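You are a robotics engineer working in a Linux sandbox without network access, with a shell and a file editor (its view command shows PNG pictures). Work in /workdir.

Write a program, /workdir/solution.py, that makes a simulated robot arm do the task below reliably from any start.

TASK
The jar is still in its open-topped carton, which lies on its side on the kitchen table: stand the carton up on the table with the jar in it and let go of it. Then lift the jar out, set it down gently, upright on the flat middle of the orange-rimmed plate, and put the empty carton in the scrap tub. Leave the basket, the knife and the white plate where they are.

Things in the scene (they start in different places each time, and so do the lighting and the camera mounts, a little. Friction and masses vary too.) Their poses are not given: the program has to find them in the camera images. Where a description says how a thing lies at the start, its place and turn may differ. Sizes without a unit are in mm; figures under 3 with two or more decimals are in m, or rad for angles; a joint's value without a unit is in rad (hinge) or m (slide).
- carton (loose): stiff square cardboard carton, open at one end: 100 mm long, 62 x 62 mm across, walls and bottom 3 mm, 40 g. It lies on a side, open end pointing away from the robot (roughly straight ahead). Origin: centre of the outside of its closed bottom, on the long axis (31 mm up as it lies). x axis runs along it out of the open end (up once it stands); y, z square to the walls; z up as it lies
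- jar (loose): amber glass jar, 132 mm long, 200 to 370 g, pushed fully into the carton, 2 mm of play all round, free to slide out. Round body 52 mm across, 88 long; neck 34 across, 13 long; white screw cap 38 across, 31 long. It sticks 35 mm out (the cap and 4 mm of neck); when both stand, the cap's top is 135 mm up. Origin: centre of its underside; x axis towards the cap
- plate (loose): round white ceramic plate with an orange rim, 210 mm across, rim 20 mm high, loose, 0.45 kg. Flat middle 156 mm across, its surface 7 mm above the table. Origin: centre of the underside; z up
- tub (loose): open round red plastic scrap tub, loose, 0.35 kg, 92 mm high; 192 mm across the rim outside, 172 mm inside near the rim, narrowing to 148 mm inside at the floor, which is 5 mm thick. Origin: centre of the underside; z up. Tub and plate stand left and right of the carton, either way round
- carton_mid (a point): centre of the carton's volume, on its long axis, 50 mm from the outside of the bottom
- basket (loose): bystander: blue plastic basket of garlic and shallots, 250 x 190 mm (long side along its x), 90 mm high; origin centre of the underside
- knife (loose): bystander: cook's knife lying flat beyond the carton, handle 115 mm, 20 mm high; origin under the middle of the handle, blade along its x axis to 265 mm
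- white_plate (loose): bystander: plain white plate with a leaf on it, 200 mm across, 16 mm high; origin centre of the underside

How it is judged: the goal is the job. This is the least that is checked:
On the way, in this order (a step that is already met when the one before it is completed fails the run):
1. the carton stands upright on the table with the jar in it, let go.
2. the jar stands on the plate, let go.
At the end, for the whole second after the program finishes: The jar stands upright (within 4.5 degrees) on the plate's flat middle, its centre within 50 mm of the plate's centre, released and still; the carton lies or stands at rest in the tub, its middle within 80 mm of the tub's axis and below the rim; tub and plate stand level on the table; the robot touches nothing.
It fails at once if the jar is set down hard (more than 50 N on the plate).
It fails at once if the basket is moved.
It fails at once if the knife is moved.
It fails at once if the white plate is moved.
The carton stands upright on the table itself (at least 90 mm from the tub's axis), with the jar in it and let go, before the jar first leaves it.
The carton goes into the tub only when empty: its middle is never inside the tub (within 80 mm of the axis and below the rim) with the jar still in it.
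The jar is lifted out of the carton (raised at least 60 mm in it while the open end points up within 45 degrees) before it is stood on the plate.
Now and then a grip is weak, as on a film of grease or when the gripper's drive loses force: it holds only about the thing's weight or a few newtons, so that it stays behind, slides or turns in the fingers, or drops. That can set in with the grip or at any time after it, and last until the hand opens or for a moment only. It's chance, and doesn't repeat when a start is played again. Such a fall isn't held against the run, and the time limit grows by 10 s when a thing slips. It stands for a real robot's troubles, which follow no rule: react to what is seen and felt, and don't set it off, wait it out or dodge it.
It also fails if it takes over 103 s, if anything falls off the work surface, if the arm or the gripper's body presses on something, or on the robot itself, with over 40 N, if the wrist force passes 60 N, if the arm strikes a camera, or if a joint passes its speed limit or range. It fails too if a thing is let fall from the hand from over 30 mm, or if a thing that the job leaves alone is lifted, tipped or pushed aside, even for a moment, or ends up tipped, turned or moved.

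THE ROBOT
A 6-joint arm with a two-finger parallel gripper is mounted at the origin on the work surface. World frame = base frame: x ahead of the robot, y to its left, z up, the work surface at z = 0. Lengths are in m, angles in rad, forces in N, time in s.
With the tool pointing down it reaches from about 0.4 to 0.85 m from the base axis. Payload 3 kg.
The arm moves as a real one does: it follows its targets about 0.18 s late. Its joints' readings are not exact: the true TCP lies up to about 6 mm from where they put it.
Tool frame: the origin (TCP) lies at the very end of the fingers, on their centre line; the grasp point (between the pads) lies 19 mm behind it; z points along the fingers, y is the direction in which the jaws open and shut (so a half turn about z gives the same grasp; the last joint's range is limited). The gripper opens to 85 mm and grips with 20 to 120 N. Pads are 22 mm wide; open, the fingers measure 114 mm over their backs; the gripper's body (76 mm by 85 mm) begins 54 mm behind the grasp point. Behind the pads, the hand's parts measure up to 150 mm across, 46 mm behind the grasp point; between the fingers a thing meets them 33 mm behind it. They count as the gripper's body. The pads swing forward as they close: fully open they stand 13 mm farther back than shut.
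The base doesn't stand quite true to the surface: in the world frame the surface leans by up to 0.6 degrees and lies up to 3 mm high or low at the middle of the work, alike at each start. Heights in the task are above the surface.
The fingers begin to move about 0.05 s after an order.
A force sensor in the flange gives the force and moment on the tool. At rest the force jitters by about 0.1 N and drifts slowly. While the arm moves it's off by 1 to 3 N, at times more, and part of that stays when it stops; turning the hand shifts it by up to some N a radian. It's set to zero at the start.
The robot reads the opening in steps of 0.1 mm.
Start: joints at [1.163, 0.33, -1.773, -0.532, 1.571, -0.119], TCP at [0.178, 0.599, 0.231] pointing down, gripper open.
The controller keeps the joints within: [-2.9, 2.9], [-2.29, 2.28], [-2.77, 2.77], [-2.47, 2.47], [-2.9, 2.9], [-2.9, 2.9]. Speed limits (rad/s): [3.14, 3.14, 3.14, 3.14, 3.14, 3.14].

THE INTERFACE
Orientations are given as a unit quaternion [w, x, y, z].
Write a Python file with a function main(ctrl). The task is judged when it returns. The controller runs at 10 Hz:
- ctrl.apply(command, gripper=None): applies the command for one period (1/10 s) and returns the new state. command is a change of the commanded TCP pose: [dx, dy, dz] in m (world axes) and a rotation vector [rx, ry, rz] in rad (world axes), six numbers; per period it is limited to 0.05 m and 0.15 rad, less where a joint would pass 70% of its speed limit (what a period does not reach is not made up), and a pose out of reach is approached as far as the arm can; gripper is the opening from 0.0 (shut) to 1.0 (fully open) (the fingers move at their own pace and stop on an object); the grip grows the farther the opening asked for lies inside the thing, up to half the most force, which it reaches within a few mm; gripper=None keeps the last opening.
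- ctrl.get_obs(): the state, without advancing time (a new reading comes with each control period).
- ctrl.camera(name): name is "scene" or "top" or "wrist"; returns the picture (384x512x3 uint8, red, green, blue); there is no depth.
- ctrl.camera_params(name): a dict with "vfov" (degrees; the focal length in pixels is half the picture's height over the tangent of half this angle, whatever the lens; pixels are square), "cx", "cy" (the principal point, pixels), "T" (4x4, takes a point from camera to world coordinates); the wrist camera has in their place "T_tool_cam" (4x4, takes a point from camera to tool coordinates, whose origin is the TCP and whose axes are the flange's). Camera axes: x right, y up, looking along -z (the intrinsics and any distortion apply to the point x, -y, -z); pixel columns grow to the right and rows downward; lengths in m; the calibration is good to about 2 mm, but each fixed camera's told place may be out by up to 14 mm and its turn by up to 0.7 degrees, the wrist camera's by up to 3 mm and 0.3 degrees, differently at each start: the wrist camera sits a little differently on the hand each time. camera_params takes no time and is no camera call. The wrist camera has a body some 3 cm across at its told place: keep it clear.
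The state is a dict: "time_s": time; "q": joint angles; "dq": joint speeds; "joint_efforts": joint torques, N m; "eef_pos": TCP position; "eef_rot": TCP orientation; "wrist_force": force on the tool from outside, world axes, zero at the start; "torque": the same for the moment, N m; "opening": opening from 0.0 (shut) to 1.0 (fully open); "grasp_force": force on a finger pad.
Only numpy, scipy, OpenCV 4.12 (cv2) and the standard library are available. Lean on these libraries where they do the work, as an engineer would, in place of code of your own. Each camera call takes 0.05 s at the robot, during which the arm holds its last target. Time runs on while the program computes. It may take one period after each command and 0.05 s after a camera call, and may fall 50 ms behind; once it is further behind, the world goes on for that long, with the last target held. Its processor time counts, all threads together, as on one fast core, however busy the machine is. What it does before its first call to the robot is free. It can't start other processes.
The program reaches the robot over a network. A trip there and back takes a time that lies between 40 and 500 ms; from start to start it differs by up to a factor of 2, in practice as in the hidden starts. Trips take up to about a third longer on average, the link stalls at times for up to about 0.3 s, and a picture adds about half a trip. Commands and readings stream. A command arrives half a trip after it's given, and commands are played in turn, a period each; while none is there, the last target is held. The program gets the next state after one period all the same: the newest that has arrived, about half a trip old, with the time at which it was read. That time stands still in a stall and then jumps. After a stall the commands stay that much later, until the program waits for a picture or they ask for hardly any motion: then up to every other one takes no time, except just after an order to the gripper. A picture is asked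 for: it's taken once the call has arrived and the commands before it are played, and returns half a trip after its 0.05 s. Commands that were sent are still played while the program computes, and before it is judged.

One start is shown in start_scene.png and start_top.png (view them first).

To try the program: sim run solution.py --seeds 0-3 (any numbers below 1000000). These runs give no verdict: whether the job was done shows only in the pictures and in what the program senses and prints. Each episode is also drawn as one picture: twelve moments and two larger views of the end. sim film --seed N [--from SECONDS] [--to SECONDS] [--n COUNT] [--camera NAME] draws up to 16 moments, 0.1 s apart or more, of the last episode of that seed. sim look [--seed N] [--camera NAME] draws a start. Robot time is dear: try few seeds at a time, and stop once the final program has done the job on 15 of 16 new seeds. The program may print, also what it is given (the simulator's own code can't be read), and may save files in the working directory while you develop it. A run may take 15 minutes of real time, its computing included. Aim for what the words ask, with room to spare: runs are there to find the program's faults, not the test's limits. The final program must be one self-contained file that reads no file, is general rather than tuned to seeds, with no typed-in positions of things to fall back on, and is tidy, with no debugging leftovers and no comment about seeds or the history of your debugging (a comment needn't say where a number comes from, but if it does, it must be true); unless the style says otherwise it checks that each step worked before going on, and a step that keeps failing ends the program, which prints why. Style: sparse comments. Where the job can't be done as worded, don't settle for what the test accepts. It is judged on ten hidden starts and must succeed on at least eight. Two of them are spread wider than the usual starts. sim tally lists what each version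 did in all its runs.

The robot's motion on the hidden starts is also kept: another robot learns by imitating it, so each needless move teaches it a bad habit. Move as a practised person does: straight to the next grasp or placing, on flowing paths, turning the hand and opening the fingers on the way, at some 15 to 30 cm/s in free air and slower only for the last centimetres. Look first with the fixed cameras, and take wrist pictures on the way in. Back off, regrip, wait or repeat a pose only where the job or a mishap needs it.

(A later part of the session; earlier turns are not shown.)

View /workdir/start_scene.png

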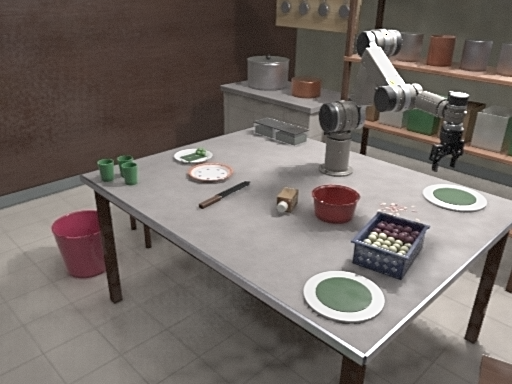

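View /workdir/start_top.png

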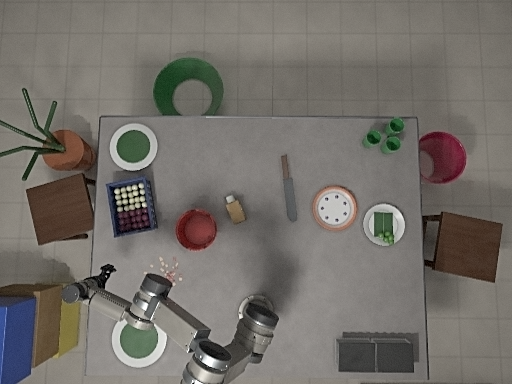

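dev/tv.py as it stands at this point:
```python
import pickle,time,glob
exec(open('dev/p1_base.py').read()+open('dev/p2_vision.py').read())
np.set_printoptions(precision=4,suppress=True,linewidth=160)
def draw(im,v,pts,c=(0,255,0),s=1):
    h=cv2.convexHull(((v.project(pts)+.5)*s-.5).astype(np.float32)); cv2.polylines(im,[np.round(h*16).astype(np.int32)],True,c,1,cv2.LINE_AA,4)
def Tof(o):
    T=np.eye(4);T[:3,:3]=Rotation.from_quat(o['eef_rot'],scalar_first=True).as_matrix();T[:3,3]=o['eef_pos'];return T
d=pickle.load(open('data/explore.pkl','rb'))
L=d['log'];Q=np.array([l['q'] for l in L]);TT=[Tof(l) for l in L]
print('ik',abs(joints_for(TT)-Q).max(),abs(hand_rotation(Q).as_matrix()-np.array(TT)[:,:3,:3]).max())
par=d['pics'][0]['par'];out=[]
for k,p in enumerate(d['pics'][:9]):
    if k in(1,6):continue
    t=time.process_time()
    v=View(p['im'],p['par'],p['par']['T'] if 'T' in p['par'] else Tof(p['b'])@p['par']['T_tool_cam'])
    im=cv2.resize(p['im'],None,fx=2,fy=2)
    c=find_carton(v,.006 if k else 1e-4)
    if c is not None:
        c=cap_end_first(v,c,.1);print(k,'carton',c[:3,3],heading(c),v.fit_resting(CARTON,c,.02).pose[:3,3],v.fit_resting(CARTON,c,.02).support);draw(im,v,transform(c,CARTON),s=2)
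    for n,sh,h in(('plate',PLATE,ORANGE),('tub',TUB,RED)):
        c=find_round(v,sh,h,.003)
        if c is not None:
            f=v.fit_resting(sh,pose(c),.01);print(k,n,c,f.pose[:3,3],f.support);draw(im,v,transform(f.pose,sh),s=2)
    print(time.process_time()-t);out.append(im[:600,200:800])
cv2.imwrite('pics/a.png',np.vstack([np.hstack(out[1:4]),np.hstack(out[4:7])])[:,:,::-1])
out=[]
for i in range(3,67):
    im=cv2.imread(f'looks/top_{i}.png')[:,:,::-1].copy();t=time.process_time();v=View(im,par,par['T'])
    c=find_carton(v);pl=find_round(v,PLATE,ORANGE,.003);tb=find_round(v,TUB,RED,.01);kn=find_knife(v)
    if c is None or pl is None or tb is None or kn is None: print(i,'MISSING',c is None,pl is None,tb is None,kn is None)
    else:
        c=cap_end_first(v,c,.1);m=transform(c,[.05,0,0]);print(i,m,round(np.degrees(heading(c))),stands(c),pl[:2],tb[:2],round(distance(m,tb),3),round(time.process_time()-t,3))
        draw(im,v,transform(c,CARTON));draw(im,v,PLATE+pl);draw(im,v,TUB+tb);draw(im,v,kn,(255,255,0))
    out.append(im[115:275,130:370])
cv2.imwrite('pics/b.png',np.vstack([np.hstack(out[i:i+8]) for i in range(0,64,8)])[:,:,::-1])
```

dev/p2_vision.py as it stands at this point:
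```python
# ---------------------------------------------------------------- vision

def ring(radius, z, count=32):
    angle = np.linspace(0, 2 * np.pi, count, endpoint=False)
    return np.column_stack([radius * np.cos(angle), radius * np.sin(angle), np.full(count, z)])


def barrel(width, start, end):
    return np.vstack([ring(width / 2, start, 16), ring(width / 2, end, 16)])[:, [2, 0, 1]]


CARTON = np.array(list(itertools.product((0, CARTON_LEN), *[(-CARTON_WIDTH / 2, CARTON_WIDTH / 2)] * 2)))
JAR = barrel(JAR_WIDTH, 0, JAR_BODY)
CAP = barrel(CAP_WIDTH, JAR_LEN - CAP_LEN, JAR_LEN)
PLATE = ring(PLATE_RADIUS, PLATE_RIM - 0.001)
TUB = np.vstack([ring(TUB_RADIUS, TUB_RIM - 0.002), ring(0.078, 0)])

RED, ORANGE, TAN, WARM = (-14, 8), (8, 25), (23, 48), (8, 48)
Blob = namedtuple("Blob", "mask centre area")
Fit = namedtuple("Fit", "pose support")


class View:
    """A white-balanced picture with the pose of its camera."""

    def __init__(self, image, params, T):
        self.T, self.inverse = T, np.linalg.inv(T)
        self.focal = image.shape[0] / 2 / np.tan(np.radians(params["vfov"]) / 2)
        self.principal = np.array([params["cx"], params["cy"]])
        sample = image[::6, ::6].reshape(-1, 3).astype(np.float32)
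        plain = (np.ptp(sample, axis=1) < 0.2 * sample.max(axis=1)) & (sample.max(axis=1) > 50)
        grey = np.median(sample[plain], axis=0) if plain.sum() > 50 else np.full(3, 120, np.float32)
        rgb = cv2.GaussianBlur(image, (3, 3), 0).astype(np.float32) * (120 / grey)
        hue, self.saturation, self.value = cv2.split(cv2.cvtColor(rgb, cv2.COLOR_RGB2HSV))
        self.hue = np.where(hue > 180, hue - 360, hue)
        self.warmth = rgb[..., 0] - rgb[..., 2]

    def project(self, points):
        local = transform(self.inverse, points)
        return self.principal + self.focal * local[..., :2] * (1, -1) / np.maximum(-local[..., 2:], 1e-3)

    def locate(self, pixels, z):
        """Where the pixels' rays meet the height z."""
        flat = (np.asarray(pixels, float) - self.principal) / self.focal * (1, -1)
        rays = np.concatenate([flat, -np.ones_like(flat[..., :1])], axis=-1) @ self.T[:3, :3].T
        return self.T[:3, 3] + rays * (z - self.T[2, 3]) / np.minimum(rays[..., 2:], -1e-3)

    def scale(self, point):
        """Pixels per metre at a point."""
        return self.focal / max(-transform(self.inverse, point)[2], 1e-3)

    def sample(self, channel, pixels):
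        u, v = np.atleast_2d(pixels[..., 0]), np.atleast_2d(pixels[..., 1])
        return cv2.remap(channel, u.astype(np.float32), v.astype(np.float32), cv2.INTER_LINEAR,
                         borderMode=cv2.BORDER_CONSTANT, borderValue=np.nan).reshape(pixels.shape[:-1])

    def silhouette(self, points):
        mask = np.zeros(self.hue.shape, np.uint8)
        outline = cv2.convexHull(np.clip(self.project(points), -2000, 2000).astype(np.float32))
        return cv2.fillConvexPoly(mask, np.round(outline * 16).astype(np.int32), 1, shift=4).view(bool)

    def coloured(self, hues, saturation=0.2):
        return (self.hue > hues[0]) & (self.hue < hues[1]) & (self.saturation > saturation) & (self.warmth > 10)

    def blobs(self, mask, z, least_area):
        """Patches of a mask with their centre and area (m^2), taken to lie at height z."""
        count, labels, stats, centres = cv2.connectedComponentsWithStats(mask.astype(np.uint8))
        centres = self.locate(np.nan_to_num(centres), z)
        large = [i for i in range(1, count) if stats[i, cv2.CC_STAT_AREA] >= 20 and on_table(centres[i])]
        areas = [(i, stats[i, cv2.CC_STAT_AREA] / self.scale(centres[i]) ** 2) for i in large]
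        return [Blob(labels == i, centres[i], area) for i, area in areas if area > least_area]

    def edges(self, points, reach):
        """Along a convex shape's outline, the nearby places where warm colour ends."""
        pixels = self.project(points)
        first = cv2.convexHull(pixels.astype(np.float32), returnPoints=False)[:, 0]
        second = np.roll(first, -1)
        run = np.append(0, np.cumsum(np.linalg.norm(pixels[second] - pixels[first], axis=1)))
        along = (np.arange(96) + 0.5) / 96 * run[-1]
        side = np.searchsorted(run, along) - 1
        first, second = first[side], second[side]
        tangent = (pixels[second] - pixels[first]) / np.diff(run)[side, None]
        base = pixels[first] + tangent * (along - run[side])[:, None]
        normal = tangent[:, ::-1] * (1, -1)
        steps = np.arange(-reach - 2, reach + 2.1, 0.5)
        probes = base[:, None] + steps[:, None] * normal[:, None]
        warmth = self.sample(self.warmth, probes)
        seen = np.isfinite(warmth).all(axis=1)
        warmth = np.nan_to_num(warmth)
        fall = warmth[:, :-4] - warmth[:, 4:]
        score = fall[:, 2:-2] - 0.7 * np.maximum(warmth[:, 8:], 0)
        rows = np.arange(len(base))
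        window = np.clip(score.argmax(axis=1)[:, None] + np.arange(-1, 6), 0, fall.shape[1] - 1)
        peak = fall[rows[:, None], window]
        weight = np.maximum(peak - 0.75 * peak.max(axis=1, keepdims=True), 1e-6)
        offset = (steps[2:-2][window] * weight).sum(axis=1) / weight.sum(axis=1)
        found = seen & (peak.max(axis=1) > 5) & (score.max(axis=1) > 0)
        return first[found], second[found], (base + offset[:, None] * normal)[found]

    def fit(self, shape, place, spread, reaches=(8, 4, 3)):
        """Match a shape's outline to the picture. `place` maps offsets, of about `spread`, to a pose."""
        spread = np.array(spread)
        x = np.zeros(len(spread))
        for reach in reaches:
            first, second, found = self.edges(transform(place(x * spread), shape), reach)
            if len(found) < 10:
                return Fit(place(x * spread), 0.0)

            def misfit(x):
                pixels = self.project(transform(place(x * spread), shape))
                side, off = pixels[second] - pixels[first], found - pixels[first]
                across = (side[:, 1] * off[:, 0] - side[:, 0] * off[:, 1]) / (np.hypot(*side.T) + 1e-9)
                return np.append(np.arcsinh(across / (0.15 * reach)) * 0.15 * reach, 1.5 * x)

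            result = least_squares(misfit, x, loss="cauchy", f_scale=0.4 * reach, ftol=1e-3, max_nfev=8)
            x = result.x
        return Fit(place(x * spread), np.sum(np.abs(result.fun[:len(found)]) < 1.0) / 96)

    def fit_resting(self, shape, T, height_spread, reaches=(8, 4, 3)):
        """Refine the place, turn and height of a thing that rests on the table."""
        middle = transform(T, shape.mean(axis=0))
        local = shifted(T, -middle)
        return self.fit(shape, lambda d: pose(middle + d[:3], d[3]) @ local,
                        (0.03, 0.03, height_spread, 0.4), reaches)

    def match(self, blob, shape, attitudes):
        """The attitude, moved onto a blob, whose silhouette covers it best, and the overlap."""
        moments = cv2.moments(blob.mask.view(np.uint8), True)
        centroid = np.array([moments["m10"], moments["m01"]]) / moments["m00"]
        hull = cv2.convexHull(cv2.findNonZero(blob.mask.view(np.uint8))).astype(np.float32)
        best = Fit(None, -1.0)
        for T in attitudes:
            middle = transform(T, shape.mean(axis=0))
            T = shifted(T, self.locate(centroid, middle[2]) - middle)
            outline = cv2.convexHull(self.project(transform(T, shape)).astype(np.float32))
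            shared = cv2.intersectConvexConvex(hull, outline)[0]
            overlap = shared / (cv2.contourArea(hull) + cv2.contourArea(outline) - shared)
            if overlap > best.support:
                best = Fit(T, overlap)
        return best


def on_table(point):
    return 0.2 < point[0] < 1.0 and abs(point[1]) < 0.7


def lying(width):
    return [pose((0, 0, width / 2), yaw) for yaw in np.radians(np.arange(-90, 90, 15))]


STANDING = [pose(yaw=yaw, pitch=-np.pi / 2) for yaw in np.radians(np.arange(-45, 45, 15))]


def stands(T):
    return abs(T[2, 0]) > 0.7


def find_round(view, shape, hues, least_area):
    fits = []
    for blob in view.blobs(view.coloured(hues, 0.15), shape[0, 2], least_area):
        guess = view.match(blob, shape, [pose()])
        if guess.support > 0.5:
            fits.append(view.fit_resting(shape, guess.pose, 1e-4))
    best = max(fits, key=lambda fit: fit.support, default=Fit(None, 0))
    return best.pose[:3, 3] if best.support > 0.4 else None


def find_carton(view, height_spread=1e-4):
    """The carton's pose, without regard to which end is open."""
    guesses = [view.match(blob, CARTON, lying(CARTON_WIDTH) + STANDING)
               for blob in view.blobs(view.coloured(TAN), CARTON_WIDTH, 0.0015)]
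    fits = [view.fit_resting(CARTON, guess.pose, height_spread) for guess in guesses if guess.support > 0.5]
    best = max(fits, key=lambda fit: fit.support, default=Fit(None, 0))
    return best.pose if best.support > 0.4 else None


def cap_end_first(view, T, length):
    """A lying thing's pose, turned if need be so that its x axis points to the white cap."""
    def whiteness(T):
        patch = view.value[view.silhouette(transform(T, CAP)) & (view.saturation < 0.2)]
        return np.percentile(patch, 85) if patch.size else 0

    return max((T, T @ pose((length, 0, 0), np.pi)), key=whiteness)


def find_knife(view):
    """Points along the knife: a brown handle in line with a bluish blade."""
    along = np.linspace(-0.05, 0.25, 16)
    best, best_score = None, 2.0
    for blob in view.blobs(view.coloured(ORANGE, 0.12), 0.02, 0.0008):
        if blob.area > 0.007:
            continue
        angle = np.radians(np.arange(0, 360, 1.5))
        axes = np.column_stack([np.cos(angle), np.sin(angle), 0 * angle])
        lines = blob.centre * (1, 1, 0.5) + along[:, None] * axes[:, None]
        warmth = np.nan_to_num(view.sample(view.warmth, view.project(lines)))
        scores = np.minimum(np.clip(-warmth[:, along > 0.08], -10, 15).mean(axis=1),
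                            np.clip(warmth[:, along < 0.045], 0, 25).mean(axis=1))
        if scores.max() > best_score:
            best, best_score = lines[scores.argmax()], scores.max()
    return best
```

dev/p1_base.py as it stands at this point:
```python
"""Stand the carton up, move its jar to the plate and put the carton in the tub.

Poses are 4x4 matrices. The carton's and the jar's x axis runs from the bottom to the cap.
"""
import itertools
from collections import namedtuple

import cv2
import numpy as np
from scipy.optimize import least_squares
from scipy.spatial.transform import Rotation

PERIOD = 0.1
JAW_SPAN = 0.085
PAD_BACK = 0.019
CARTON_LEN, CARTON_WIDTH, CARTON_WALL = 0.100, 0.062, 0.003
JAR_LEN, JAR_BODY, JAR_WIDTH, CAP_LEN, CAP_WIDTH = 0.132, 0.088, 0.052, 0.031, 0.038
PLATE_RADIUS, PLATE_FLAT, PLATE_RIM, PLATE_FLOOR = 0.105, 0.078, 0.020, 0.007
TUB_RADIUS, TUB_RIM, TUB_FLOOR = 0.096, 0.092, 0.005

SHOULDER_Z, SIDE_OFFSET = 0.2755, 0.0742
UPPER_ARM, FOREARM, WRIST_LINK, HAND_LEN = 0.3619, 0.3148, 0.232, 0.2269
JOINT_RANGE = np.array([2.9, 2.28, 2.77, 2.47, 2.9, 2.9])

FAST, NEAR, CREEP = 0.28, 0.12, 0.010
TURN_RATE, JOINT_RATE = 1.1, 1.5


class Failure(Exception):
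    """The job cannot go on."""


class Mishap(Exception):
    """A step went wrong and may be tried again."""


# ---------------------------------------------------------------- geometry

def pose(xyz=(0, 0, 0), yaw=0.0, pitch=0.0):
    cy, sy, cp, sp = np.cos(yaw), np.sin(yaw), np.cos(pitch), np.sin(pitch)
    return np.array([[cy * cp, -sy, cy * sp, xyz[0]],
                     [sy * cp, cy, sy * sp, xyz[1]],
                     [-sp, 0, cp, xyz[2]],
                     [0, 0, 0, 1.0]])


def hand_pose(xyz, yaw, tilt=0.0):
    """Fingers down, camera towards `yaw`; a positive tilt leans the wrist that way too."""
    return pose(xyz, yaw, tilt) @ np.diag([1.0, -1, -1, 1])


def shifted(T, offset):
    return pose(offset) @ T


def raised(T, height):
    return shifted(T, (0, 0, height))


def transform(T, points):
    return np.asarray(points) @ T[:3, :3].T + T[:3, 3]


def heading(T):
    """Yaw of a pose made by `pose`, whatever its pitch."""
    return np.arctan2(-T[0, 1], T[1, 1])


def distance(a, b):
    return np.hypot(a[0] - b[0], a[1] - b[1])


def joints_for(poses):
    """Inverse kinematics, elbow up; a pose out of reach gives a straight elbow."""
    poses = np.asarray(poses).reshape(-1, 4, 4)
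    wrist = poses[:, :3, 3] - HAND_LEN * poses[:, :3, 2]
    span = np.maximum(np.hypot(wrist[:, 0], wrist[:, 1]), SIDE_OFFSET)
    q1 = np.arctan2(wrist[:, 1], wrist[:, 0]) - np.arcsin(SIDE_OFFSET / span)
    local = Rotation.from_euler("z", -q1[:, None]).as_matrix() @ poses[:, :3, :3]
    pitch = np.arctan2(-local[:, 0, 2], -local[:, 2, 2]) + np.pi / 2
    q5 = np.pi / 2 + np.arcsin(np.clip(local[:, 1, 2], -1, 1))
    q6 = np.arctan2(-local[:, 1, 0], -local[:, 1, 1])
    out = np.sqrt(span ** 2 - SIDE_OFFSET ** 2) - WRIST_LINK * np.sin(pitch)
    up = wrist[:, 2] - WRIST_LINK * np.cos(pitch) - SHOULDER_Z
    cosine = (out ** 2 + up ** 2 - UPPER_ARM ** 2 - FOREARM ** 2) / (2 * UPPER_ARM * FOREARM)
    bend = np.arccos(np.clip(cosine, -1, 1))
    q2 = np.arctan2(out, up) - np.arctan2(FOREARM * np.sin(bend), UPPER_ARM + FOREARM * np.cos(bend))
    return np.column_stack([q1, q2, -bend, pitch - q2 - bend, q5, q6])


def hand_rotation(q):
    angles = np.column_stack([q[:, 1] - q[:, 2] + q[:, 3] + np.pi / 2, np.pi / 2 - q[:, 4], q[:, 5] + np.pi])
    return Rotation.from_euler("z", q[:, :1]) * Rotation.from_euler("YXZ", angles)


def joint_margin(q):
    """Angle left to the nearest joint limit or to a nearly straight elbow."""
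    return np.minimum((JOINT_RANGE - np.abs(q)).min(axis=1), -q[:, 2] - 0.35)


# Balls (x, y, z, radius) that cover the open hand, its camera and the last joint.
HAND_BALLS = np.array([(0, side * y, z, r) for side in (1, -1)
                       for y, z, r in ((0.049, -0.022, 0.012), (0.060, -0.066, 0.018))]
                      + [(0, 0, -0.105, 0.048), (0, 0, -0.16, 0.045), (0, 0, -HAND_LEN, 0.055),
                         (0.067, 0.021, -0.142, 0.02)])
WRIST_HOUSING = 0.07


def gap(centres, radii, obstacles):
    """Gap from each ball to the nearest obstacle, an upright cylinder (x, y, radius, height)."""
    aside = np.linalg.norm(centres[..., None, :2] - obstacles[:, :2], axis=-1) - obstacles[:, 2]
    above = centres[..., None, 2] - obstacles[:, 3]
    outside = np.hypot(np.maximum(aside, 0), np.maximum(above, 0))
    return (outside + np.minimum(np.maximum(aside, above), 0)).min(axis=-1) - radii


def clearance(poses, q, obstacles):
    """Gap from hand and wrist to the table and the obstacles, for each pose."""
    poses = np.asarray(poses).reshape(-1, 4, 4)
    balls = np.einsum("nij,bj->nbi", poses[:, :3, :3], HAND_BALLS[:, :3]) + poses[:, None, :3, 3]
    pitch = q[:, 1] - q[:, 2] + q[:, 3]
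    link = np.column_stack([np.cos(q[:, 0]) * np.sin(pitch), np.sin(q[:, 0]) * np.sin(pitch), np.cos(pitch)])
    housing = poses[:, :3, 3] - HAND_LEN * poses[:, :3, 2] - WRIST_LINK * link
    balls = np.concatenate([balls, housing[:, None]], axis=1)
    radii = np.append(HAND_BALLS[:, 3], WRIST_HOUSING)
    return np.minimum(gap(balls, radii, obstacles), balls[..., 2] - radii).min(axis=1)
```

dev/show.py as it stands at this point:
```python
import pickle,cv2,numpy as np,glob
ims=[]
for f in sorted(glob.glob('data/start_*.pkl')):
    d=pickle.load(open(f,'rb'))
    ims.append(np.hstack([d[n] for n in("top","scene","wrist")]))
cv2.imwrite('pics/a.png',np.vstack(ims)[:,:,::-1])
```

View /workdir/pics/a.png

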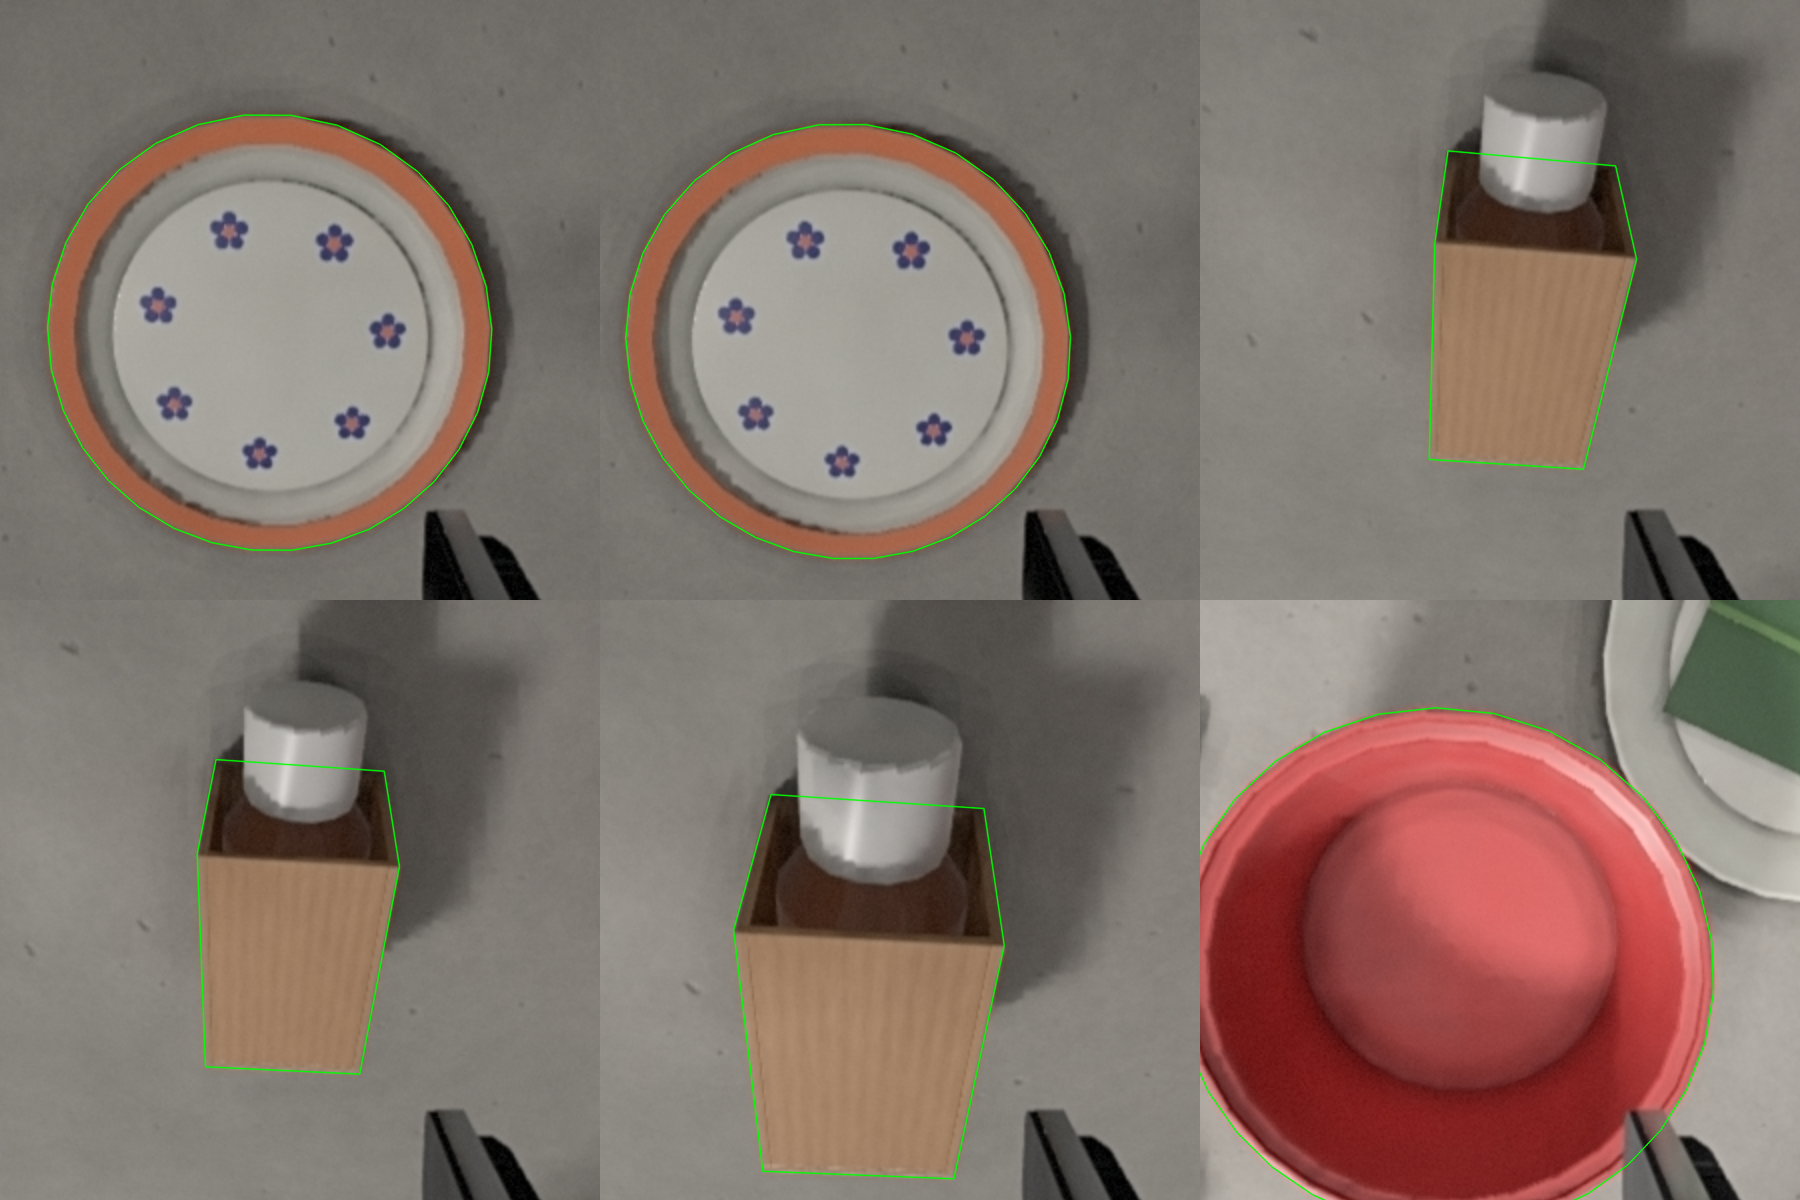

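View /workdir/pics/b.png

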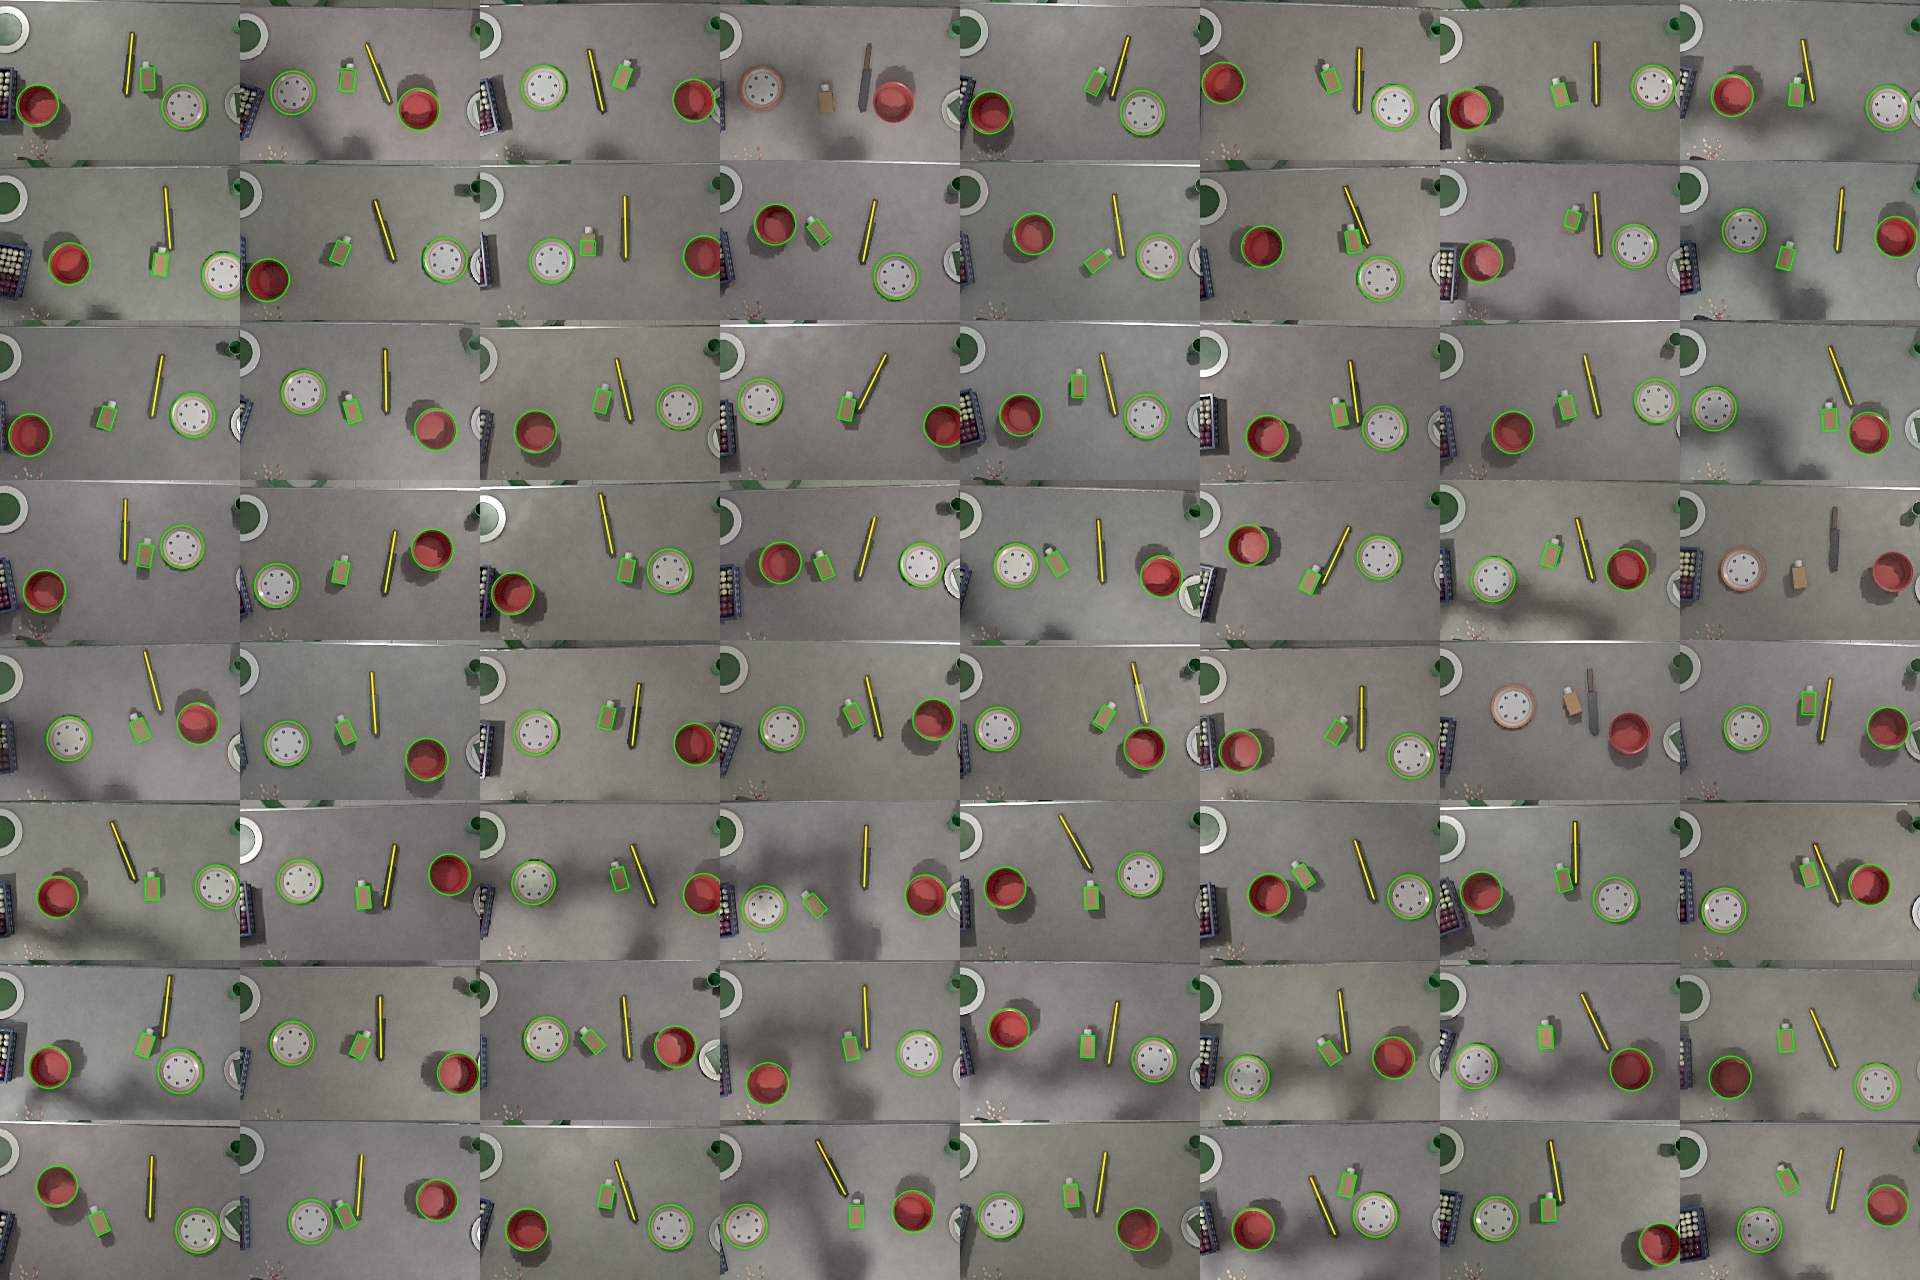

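```bash
cd /workdir; python3 - <<'E'
s=open('dev/p2_vision.py').read()
s=s.replace('''        sample = image[::6, ::6].reshape(-1, 3).astype(np.float32)
        plain = (np.ptp(sample, axis=1) < 0.2 * sample.max(axis=1)) & (sample.max(axis=1) > 50)
''','''        u, v = np.mgrid[:image.shape[1]:8, :image.shape[0]:8].reshape(2, -1)
        sample = image[v, u].astype(np.float32)
        plain = (np.ptp(sample, axis=1) < 0.2 * sample.max(axis=1)) & (sample.max(axis=1) > 50)
        plain &= on_table(self.locate(np.column_stack([u, v]), 0))
''').replace('''    return 0.2 < point[0] < 1.0 and abs(point[1]) < 0.7''','''    return (point[..., 0] > 0.2) & (point[..., 0] < 1.0) & (np.abs(point[..., 1]) < 0.7)''')
open('dev/p2_vision.py','w').write(s)
E
cat > dev/tv2.py <<'E'
exec(open('dev/tv.py').read().split("d=pickle")[0])
par=pickle.load(open('data/explore.pkl','rb'))['pics'][0]['par']
S=[]
for i in range(3,67):
    im=cv2.imread(f'looks/top_{i}.png')[:,:,::-1].copy();v=View(im,par,par['T'])
    c=find_carton(v);pl=find_round(v,PLATE,ORANGE,.003);tb=find_round(v,TUB,RED,.01);kn=find_knife(v)
    if c is None or pl is None or tb is None or kn is None: print(i,'MISSING',c is None,pl is None,tb is None,kn is None);continue
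    m=v.silhouette(transform(c,CARTON));r=v.project(ring(.097,.019)+pl);t=v.silhouette(TUB+tb);k=v.project(kn[1:5])
    pr=lambda a:np.percentile(a,[10,50,90])
    S.append(np.r_[pr(v.hue[m]),np.median(v.saturation[m]),pr(v.sample(v.hue,r)),pr(v.sample(v.saturation,r))[0],pr(v.hue[t]),np.median(v.sample(v.hue,k)),np.median(v.sample(v.saturation,k)),np.median(v.sample(v.warmth,k)),np.median(v.sample(v.warmth,v.project(kn[8:-1])))])
print(np.percentile(S,[0,10,50,90,100],axis=0).round(2))
E
python3 dev/tv2.py
```

```text
[[ 21.88  22.95  24.05   0.23   1.2    8.54  10.06   0.1   -4.16  -2.58  -0.54   9.5    0.13  11.98 -14.28]
 [ 25.45  26.58  27.81   0.26   8.96  12.6   13.67   0.17  -2.99  -1.75  -0.2   14.02   0.18  15.48  -9.37]
 [ 28.79  29.89  31.07   0.28  13.52  15.08  16.13   0.25  -1.76  -0.93   0.19  16.67   0.23  19.62  -7.5 ]
 [ 31.95  32.94  34.08   0.3   17.04  18.05  19.02   0.28  -0.71  -0.1    0.72  20.31   0.29  23.25  -5.13]
 [ 34.67  36.02  37.3    0.33  19.34  20.16  20.71   0.3   -0.3    0.26   1.51  21.66   0.36  27.6   -3.3 ]]
```

```bash
cd /workdir; cat > dev/rec.py <<'E'
import pickle,numpy as np
class Rec:
    def __init__(s,c):
        s.c=c;s.log=[];s.pics=[];s.g=1.0
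        s.name='data/run_%d.pkl'%int(abs(c.camera_params('top')['T'][0][3])*1e5);print('log',s.name)
        s.f=open(s.name,'wb')
    def put(s,k,x): pickle.dump((k,x),s.f);s.f.flush()
    def apply(s,cmd,gripper=None):
        if gripper is not None:s.g=gripper
        o=s.c.apply(cmd,gripper);s.put('s',dict(o,cmd=np.array(cmd),g=s.g));return o
    def get_obs(s):return s.c.get_obs()
    def camera_params(s,n):return s.c.camera_params(n)
    def camera(s,n):
        a=s.c.get_obs();im=s.c.camera(n);s.put('p',dict(n=n,im=im,a=a,b=s.c.get_obs(),par=s.c.camera_params(n)));return im
def load(n):
    f=open(n,'rb');S=[];P=[]
    while True:
        try:k,x=pickle.load(f)
        except EOFError:break
        (S if k=='s' else P).append(x)
    return S,P
E
cat > dev/p3_arm.py <<'E'
# ---------------------------------------------------------------- motion

def measured_pose(state):
    T = pose(state["eef_pos"])
    T[:3, :3] = Rotation.from_quat(state["eef_rot"], scalar_first=True).as_matrix()
    return T


def trajectory(start, legs):
    """One pose per period along the legs (pose, speed), with eased ends and rounded corners."""
    poses = np.array([start] + [T for T, _ in legs])
    knots = np.hstack([poses[:, :3, 3], joints_for(poses)])
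    change = np.diff(knots, axis=0)
    turns = Rotation.from_matrix(poses[:, :3, :3])
    durations = np.max([np.linalg.norm(change[:, :3], axis=1) / [speed for _, speed in legs],
                        (turns[1:] * turns[:-1].inv()).magnitude() / TURN_RATE,
                        np.abs(change[:, 3:]).max(axis=1) / JOINT_RATE], axis=0)
    times = np.append(0, np.cumsum(durations + 1e-6))
    delays = np.linspace(0, EASING, 21)
    weights = np.hanning(21) / np.hanning(21).sum()
    ticks = np.arange(1, np.ceil((times[-1] + EASING) / PERIOD) + 1) * PERIOD
    path = np.column_stack([np.interp(ticks[:, None] - delays, times, k) @ weights for k in knots.T])
    result = np.tile(np.eye(4), (len(path), 1, 1))
    result[:, :3, 3], result[:, :3, :3] = path[:, :3], hand_rotation(path[:, 3:]).as_matrix()
    return result


class Arm:
    def __init__(self, ctrl):
        self.ctrl = ctrl
        self.state = ctrl.get_obs()
        self.target = measured_pose(self.state)

    def step(self, T=None, jaws=None):
        T = self.target if T is None else T
        turn = Rotation.from_matrix(T[:3, :3] @ self.target[:3, :3].T).as_rotvec()
        self.state = self.ctrl.apply(np.append(T[:3, 3] - self.target[:3, 3], turn),
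                                     None if jaws is None else float(np.clip(jaws / JAW_SPAN, 0, 1)))
        self.target = T

    def move(self, legs, jaws=None):
        for T in trajectory(self.target, legs):
            self.step(T, jaws)

    def look(self, name="wrist"):
        image, params = self.ctrl.camera(name), self.ctrl.camera_params(name)
        self.state = self.ctrl.get_obs()
        T = params["T"] if name != "wrist" else measured_pose(self.state) @ params["T_tool_cam"]
        return View(image, params, T)
E
sed -i 's/^TURN_RATE, JOINT_RATE = 1.1, 1.5/TURN_RATE, JOINT_RATE, EASING = 1.1, 1.5, 0.5/' dev/p1_base.py
cat > dev/exp2_main.py <<'E'
exec(open('dev/rec.py').read())
np.set_printoptions(precision=4,suppress=True,linewidth=160)
def main(ctrl):
    a=Arm(Rec(ctrl));v=a.look('top')
    c=cap_end_first(v,find_carton(v),.1);pl=find_round(v,PLATE,ORANGE,.003);tb=find_round(v,TUB,RED,.01)
    G=hand_pose((.08,0,.009),0,np.radians(35))@pose((0,0,PAD_BACK))
    a.move([(c@G@pose((0,0,-.09)),FAST)]);v=a.look();c=cap_end_first(v,find_carton(v,.006),.1);print(c[:3,3])
    a.move([(c@G@pose((0,0,-.04)),NEAR),(c@G,NEAR)])
    def pr(tag):
        s=a.state;print(tag,round(s['time_s'],2),'z',a.target[2,3].round(4),s['eef_pos'][2].round(4),'op',round(s['opening']*85,2),'F',round(s['grasp_force'],1),s['wrist_force'].round(1))
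    for w in (64,62,61,60,59,58,56,60):
        for i in range(5):a.step(None,w/1000)
        pr(w)
    y0=heading(c);m=transform(c,[.05,0,0]);y1=np.arctan2(m[1],m[0])-np.radians(85);legs=[(raised(c@G,.015),NEAR)]
    for s in np.linspace(0,1,9)[1:]:
        T=pose((0,0,0),y0+(y1-y0)*s,-s*np.pi/2);T=shifted(T,m-transform(T,[.05,0,0]));T=raised(T,.02-transform(T,CARTON)[:,2].min());legs.append((T@G,FAST))
    print(joints_for([l[0] for l in legs]))
    a.move(legs);a.look();pr('hover');up=T
    def touch(drop,v):
        a.move([(raised(a.target,-drop),.05)]);f0=a.state['wrist_force'][2]
        for i in range(40):
            a.step(raised(a.target,-v*.1));pr('t')
            if a.state['wrist_force'][2]-f0>4:break
        for i in range(5):a.step();pr('h')
    touch(.008,.005)
    for i in range(4):a.step(None,.085)
    o=up[:3,3]*(1,1,0)
    H=hand_pose(o+(0,0,.135),y1)
    a.move([(raised(a.target@pose((0,0,-.015)),.03),NEAR),(H,FAST)]);v=a.look();c=find_carton(v,.006);print(c)
    o=transform(c,[.05,0,0])-(0,0,.05);print(o);H=hand_pose(o+(0,0,.109),y1)
    a.move([(H,NEAR)],.06)
    for w in (40,38,37,36,35,33,36.5):
        for i in range(5):a.step(None,w/1000)
        pr(w)
    P=hand_pose(pl+(0,0,.113+.035),y1+.6)
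    a.move([(raised(H,.145),.2),(raised(shifted(H,(P-H)[:3,3]*(.5,.5,0)),.145),FAST),(P,FAST)]);a.look();pr('hover')
    touch(.022,.005)
    for i in range(4):a.step(None,.085)
    H=hand_pose(o+(0,0,.135),y1)
    a.move([(raised(P,.02),NEAR),(raised(H,.03),FAST),(H,NEAR)]);a.look();a.look('top');a.look('scene')
    H=hand_pose(o+(0,0,.066),y1);a.move([(H,NEAR)])
    for i in range(5):a.step(None,.0605)
    pr('g')
    B=hand_pose(tb+(0,0,.066+.115),y1-.3)
    a.move([(raised(H,.135),.2),(B,FAST)]);a.look()
    touch(.097,.005)
    for i in range(4):a.step(None,.075)
    a.move([(B,.2)]);a.look();a.look('top')
E
cat dev/p1_base.py dev/p2_vision.py dev/p3_arm.py dev/exp2_main.py > dev/exp2.py; sim run dev/exp2.py --seeds 0
```

```text
seed 0: stopped at 17.52 s: the program stopped with an error, or used up its computing time (17.52 s)
  peaks (forces smoothed over 0.04 s; joint_speed as a share of its limit): {'wrist_N': 17.44, 'joint_speed': 0.47}
  printed:
    Traceback (most recent call last):
      File "/workdir/dev/exp2.py", line 412, in main
        o=transform(c,[.05,0,0])-(0,0,.05);print(o);H=hand_pose(o+(0,0,.109),y1)
          ~~~~~~~~~^^^^^^^^^^^^^
      File "/workdir/dev/exp2.py", line 61, in transform
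        return np.asarray(points) @ T[:3, :3].T + T[:3, 3]
                                    ~^^^^^^^^
    TypeError: 'NoneType' object is not subscriptable
    log data/run_41672.pkl
    [ 0.4418 -0.1121  0.034 ]
    64 5.84 z 0.0275 0.028 op 64.01 F 0.6 [ 5.3 -6.3 -3.5]
    62 6.34 z 0.0275 0.0282 op 62.01 F 1.6 [ 5.9 -4.  -1.1]
    61 6.84 z 0.0275 0.0283 op 61.42 F 23.9 [ 4.2 -2.9  0.6]
    60 7.34 z 0.0275 0.0284 op 60.96 F 57.1 [ 6.9 -3.6  2. ]
    59 7.84 z 0.0275 0.0284 op 60.96 F 63.0 [ 7.4 -3.7  4.3]
    58 8.34 z 0.0275 0.0284 op 60.96 F 63.0 [ 7.2 -3.5  4.4]
    56 8.84 z 0.0275 0.0284 op 60.96 F 63.0 [ 7.4 -3.7  4.3]
    60 9.34 z 0.0275 0.0284 op 60.96 F 63.0 [ 7.4 -3.6  4.1]
    [[-0.4033  0.6484 -1.6213 -0.0882  1.5594 -0.0163]
     [-0.4355  0.5254 -1.8672 -0.4099  1.6183  0.1082]
     [-0.4472  0.4593 -2.0887 -0.7671  1.63    0.2705]
     [-0.4311  0.4662 -2.2654 -1.1412  1.5805  0.4629]
     [-0.3825  0.5428 -2.3795 -1.4875  1.4611  0.6744]
     [-0.3037  0.6476 -2.4267 -1.7316  1.2758  0.8969]
     [-0.2088  0.7238 -2.4197 -1.8018  1.0472  1.1344]
     [-0.1198  0.7283 -2.3753 -1.6426  0.8136  1.4116]
     [-0.055   0.6432 -2.2732 -1.1768  0.621   1.7773]]
    hover 12.29 z 0.0891 0.0889 op 60.96 F 61.8 [-1.5 -9.3  0.7]
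    t 13.1 z 0.0806 0.0834 op 60.96 F 61.9 [-0.9 -8.9  0.9]
    t 13.2 z 0.0801 0.0824 op 60.96 F 61.9 [-1.1 -9.2  1.6]
    t 13.3 z 0.0796 0.0818 op 60.96 F 61.9 [-1.  -9.7  0.8]
    t 13.4 z 0.0791 0.0812 op 60.96 F 61.9 [-1.4 -9.3  1.4]
    t 13.49 z 0.0786 0.0807 op 60.96 F 61.9 [-1.8 -9.1  1.3]
    t 13.6 z 0.0781 0.0802 op 60.96 F 61.9 [-1.5 -9.3  1.2]
    t 13.7 z 0.0776 0.0797 op 60.96 F 61.9 [-1.1 -9.4  1.3]
    t 13.8 z 0.0771 0.0792 op 60.96 F 61.9 [-1.4 -9.6  1.5]
    t 13.89 z 0.0766 0.0788 op 60.96 F 61.9 [-1.1 -9.1  1.2]
    t 14.0 z 0.0761 0.0782 op 60.96 F 61.9 [-1.2 -8.9  1.7]
    t 14.09 z 0.0756 0.0778 op 60.96 F 61.9 [-1.5 -9.1  1.5]
    t 14.2 z 0.0751 0.0772 op 60.96 F 61.9 [-1.1 -9.   1.4]
    t 14.29 z 0.0746 0.0768 op 60.96 F 61.9 [-1.2 -8.9  1.4]
    t 14.39 z 0.0741 0.0763 op 60.96 F 61.9 [-1.3 -9.3  1.4]
    t 14.5 z 0.0736 0.076 op 60.96 F 62.3 [-4.1 -8.1  7.3]
    h 14.58 z 0.0736 0.0759 op 60.96 F 62.7 [-6.6 -6.6 12.9]
    h 14.69 z 0.0736 0.0759 op 60.96 F 63.0 [-6.1 -6.4 16.9]
    h 14.78 z 0.0736 0.0759 op 60.96 F 63.0 [-8.3 -6.8 19.1]
    h 14.89 z 0.0736 0.076 op 60.96 F 63.1 [-8.4 -6.6 19.8]
    h 15.0 z 0.0736 0.0759 op 60.96 F 63.2 [-8.2 -6.7 19.9]
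    None
seed 0 drawn, picture: /workdir/pics/film_5_0.png
1 run
```

```bash
cd /workdir; cat > dev/pics.py <<'E'
import sys,cv2
exec(open('dev/rec.py').read())
S,P=load(sys.argv[1]);ims=[]
for p in P[1:]:
    im=p['im'].copy();cv2.putText(im,'%.1f'%p['b']['time_s'],(5,20),0,.6,(255,255,0),2);ims.append(im)
if len(sys.argv)>2: ims=ims[int(sys.argv[2]):int(sys.argv[3])]
n=3 if len(ims)<10 else 4
while len(ims)%n:ims.append(0*ims[0])
cv2.imwrite('pics/a.png',np.vstack([np.hstack(ims[i:i+n]) for i in range(0,len(ims),n)])[:,:,::-1])
E
python3 dev/pics.py data/run_41672.pkl
```

View /workdir/pics/a.png

View /workdir/pics/film_5_0.png

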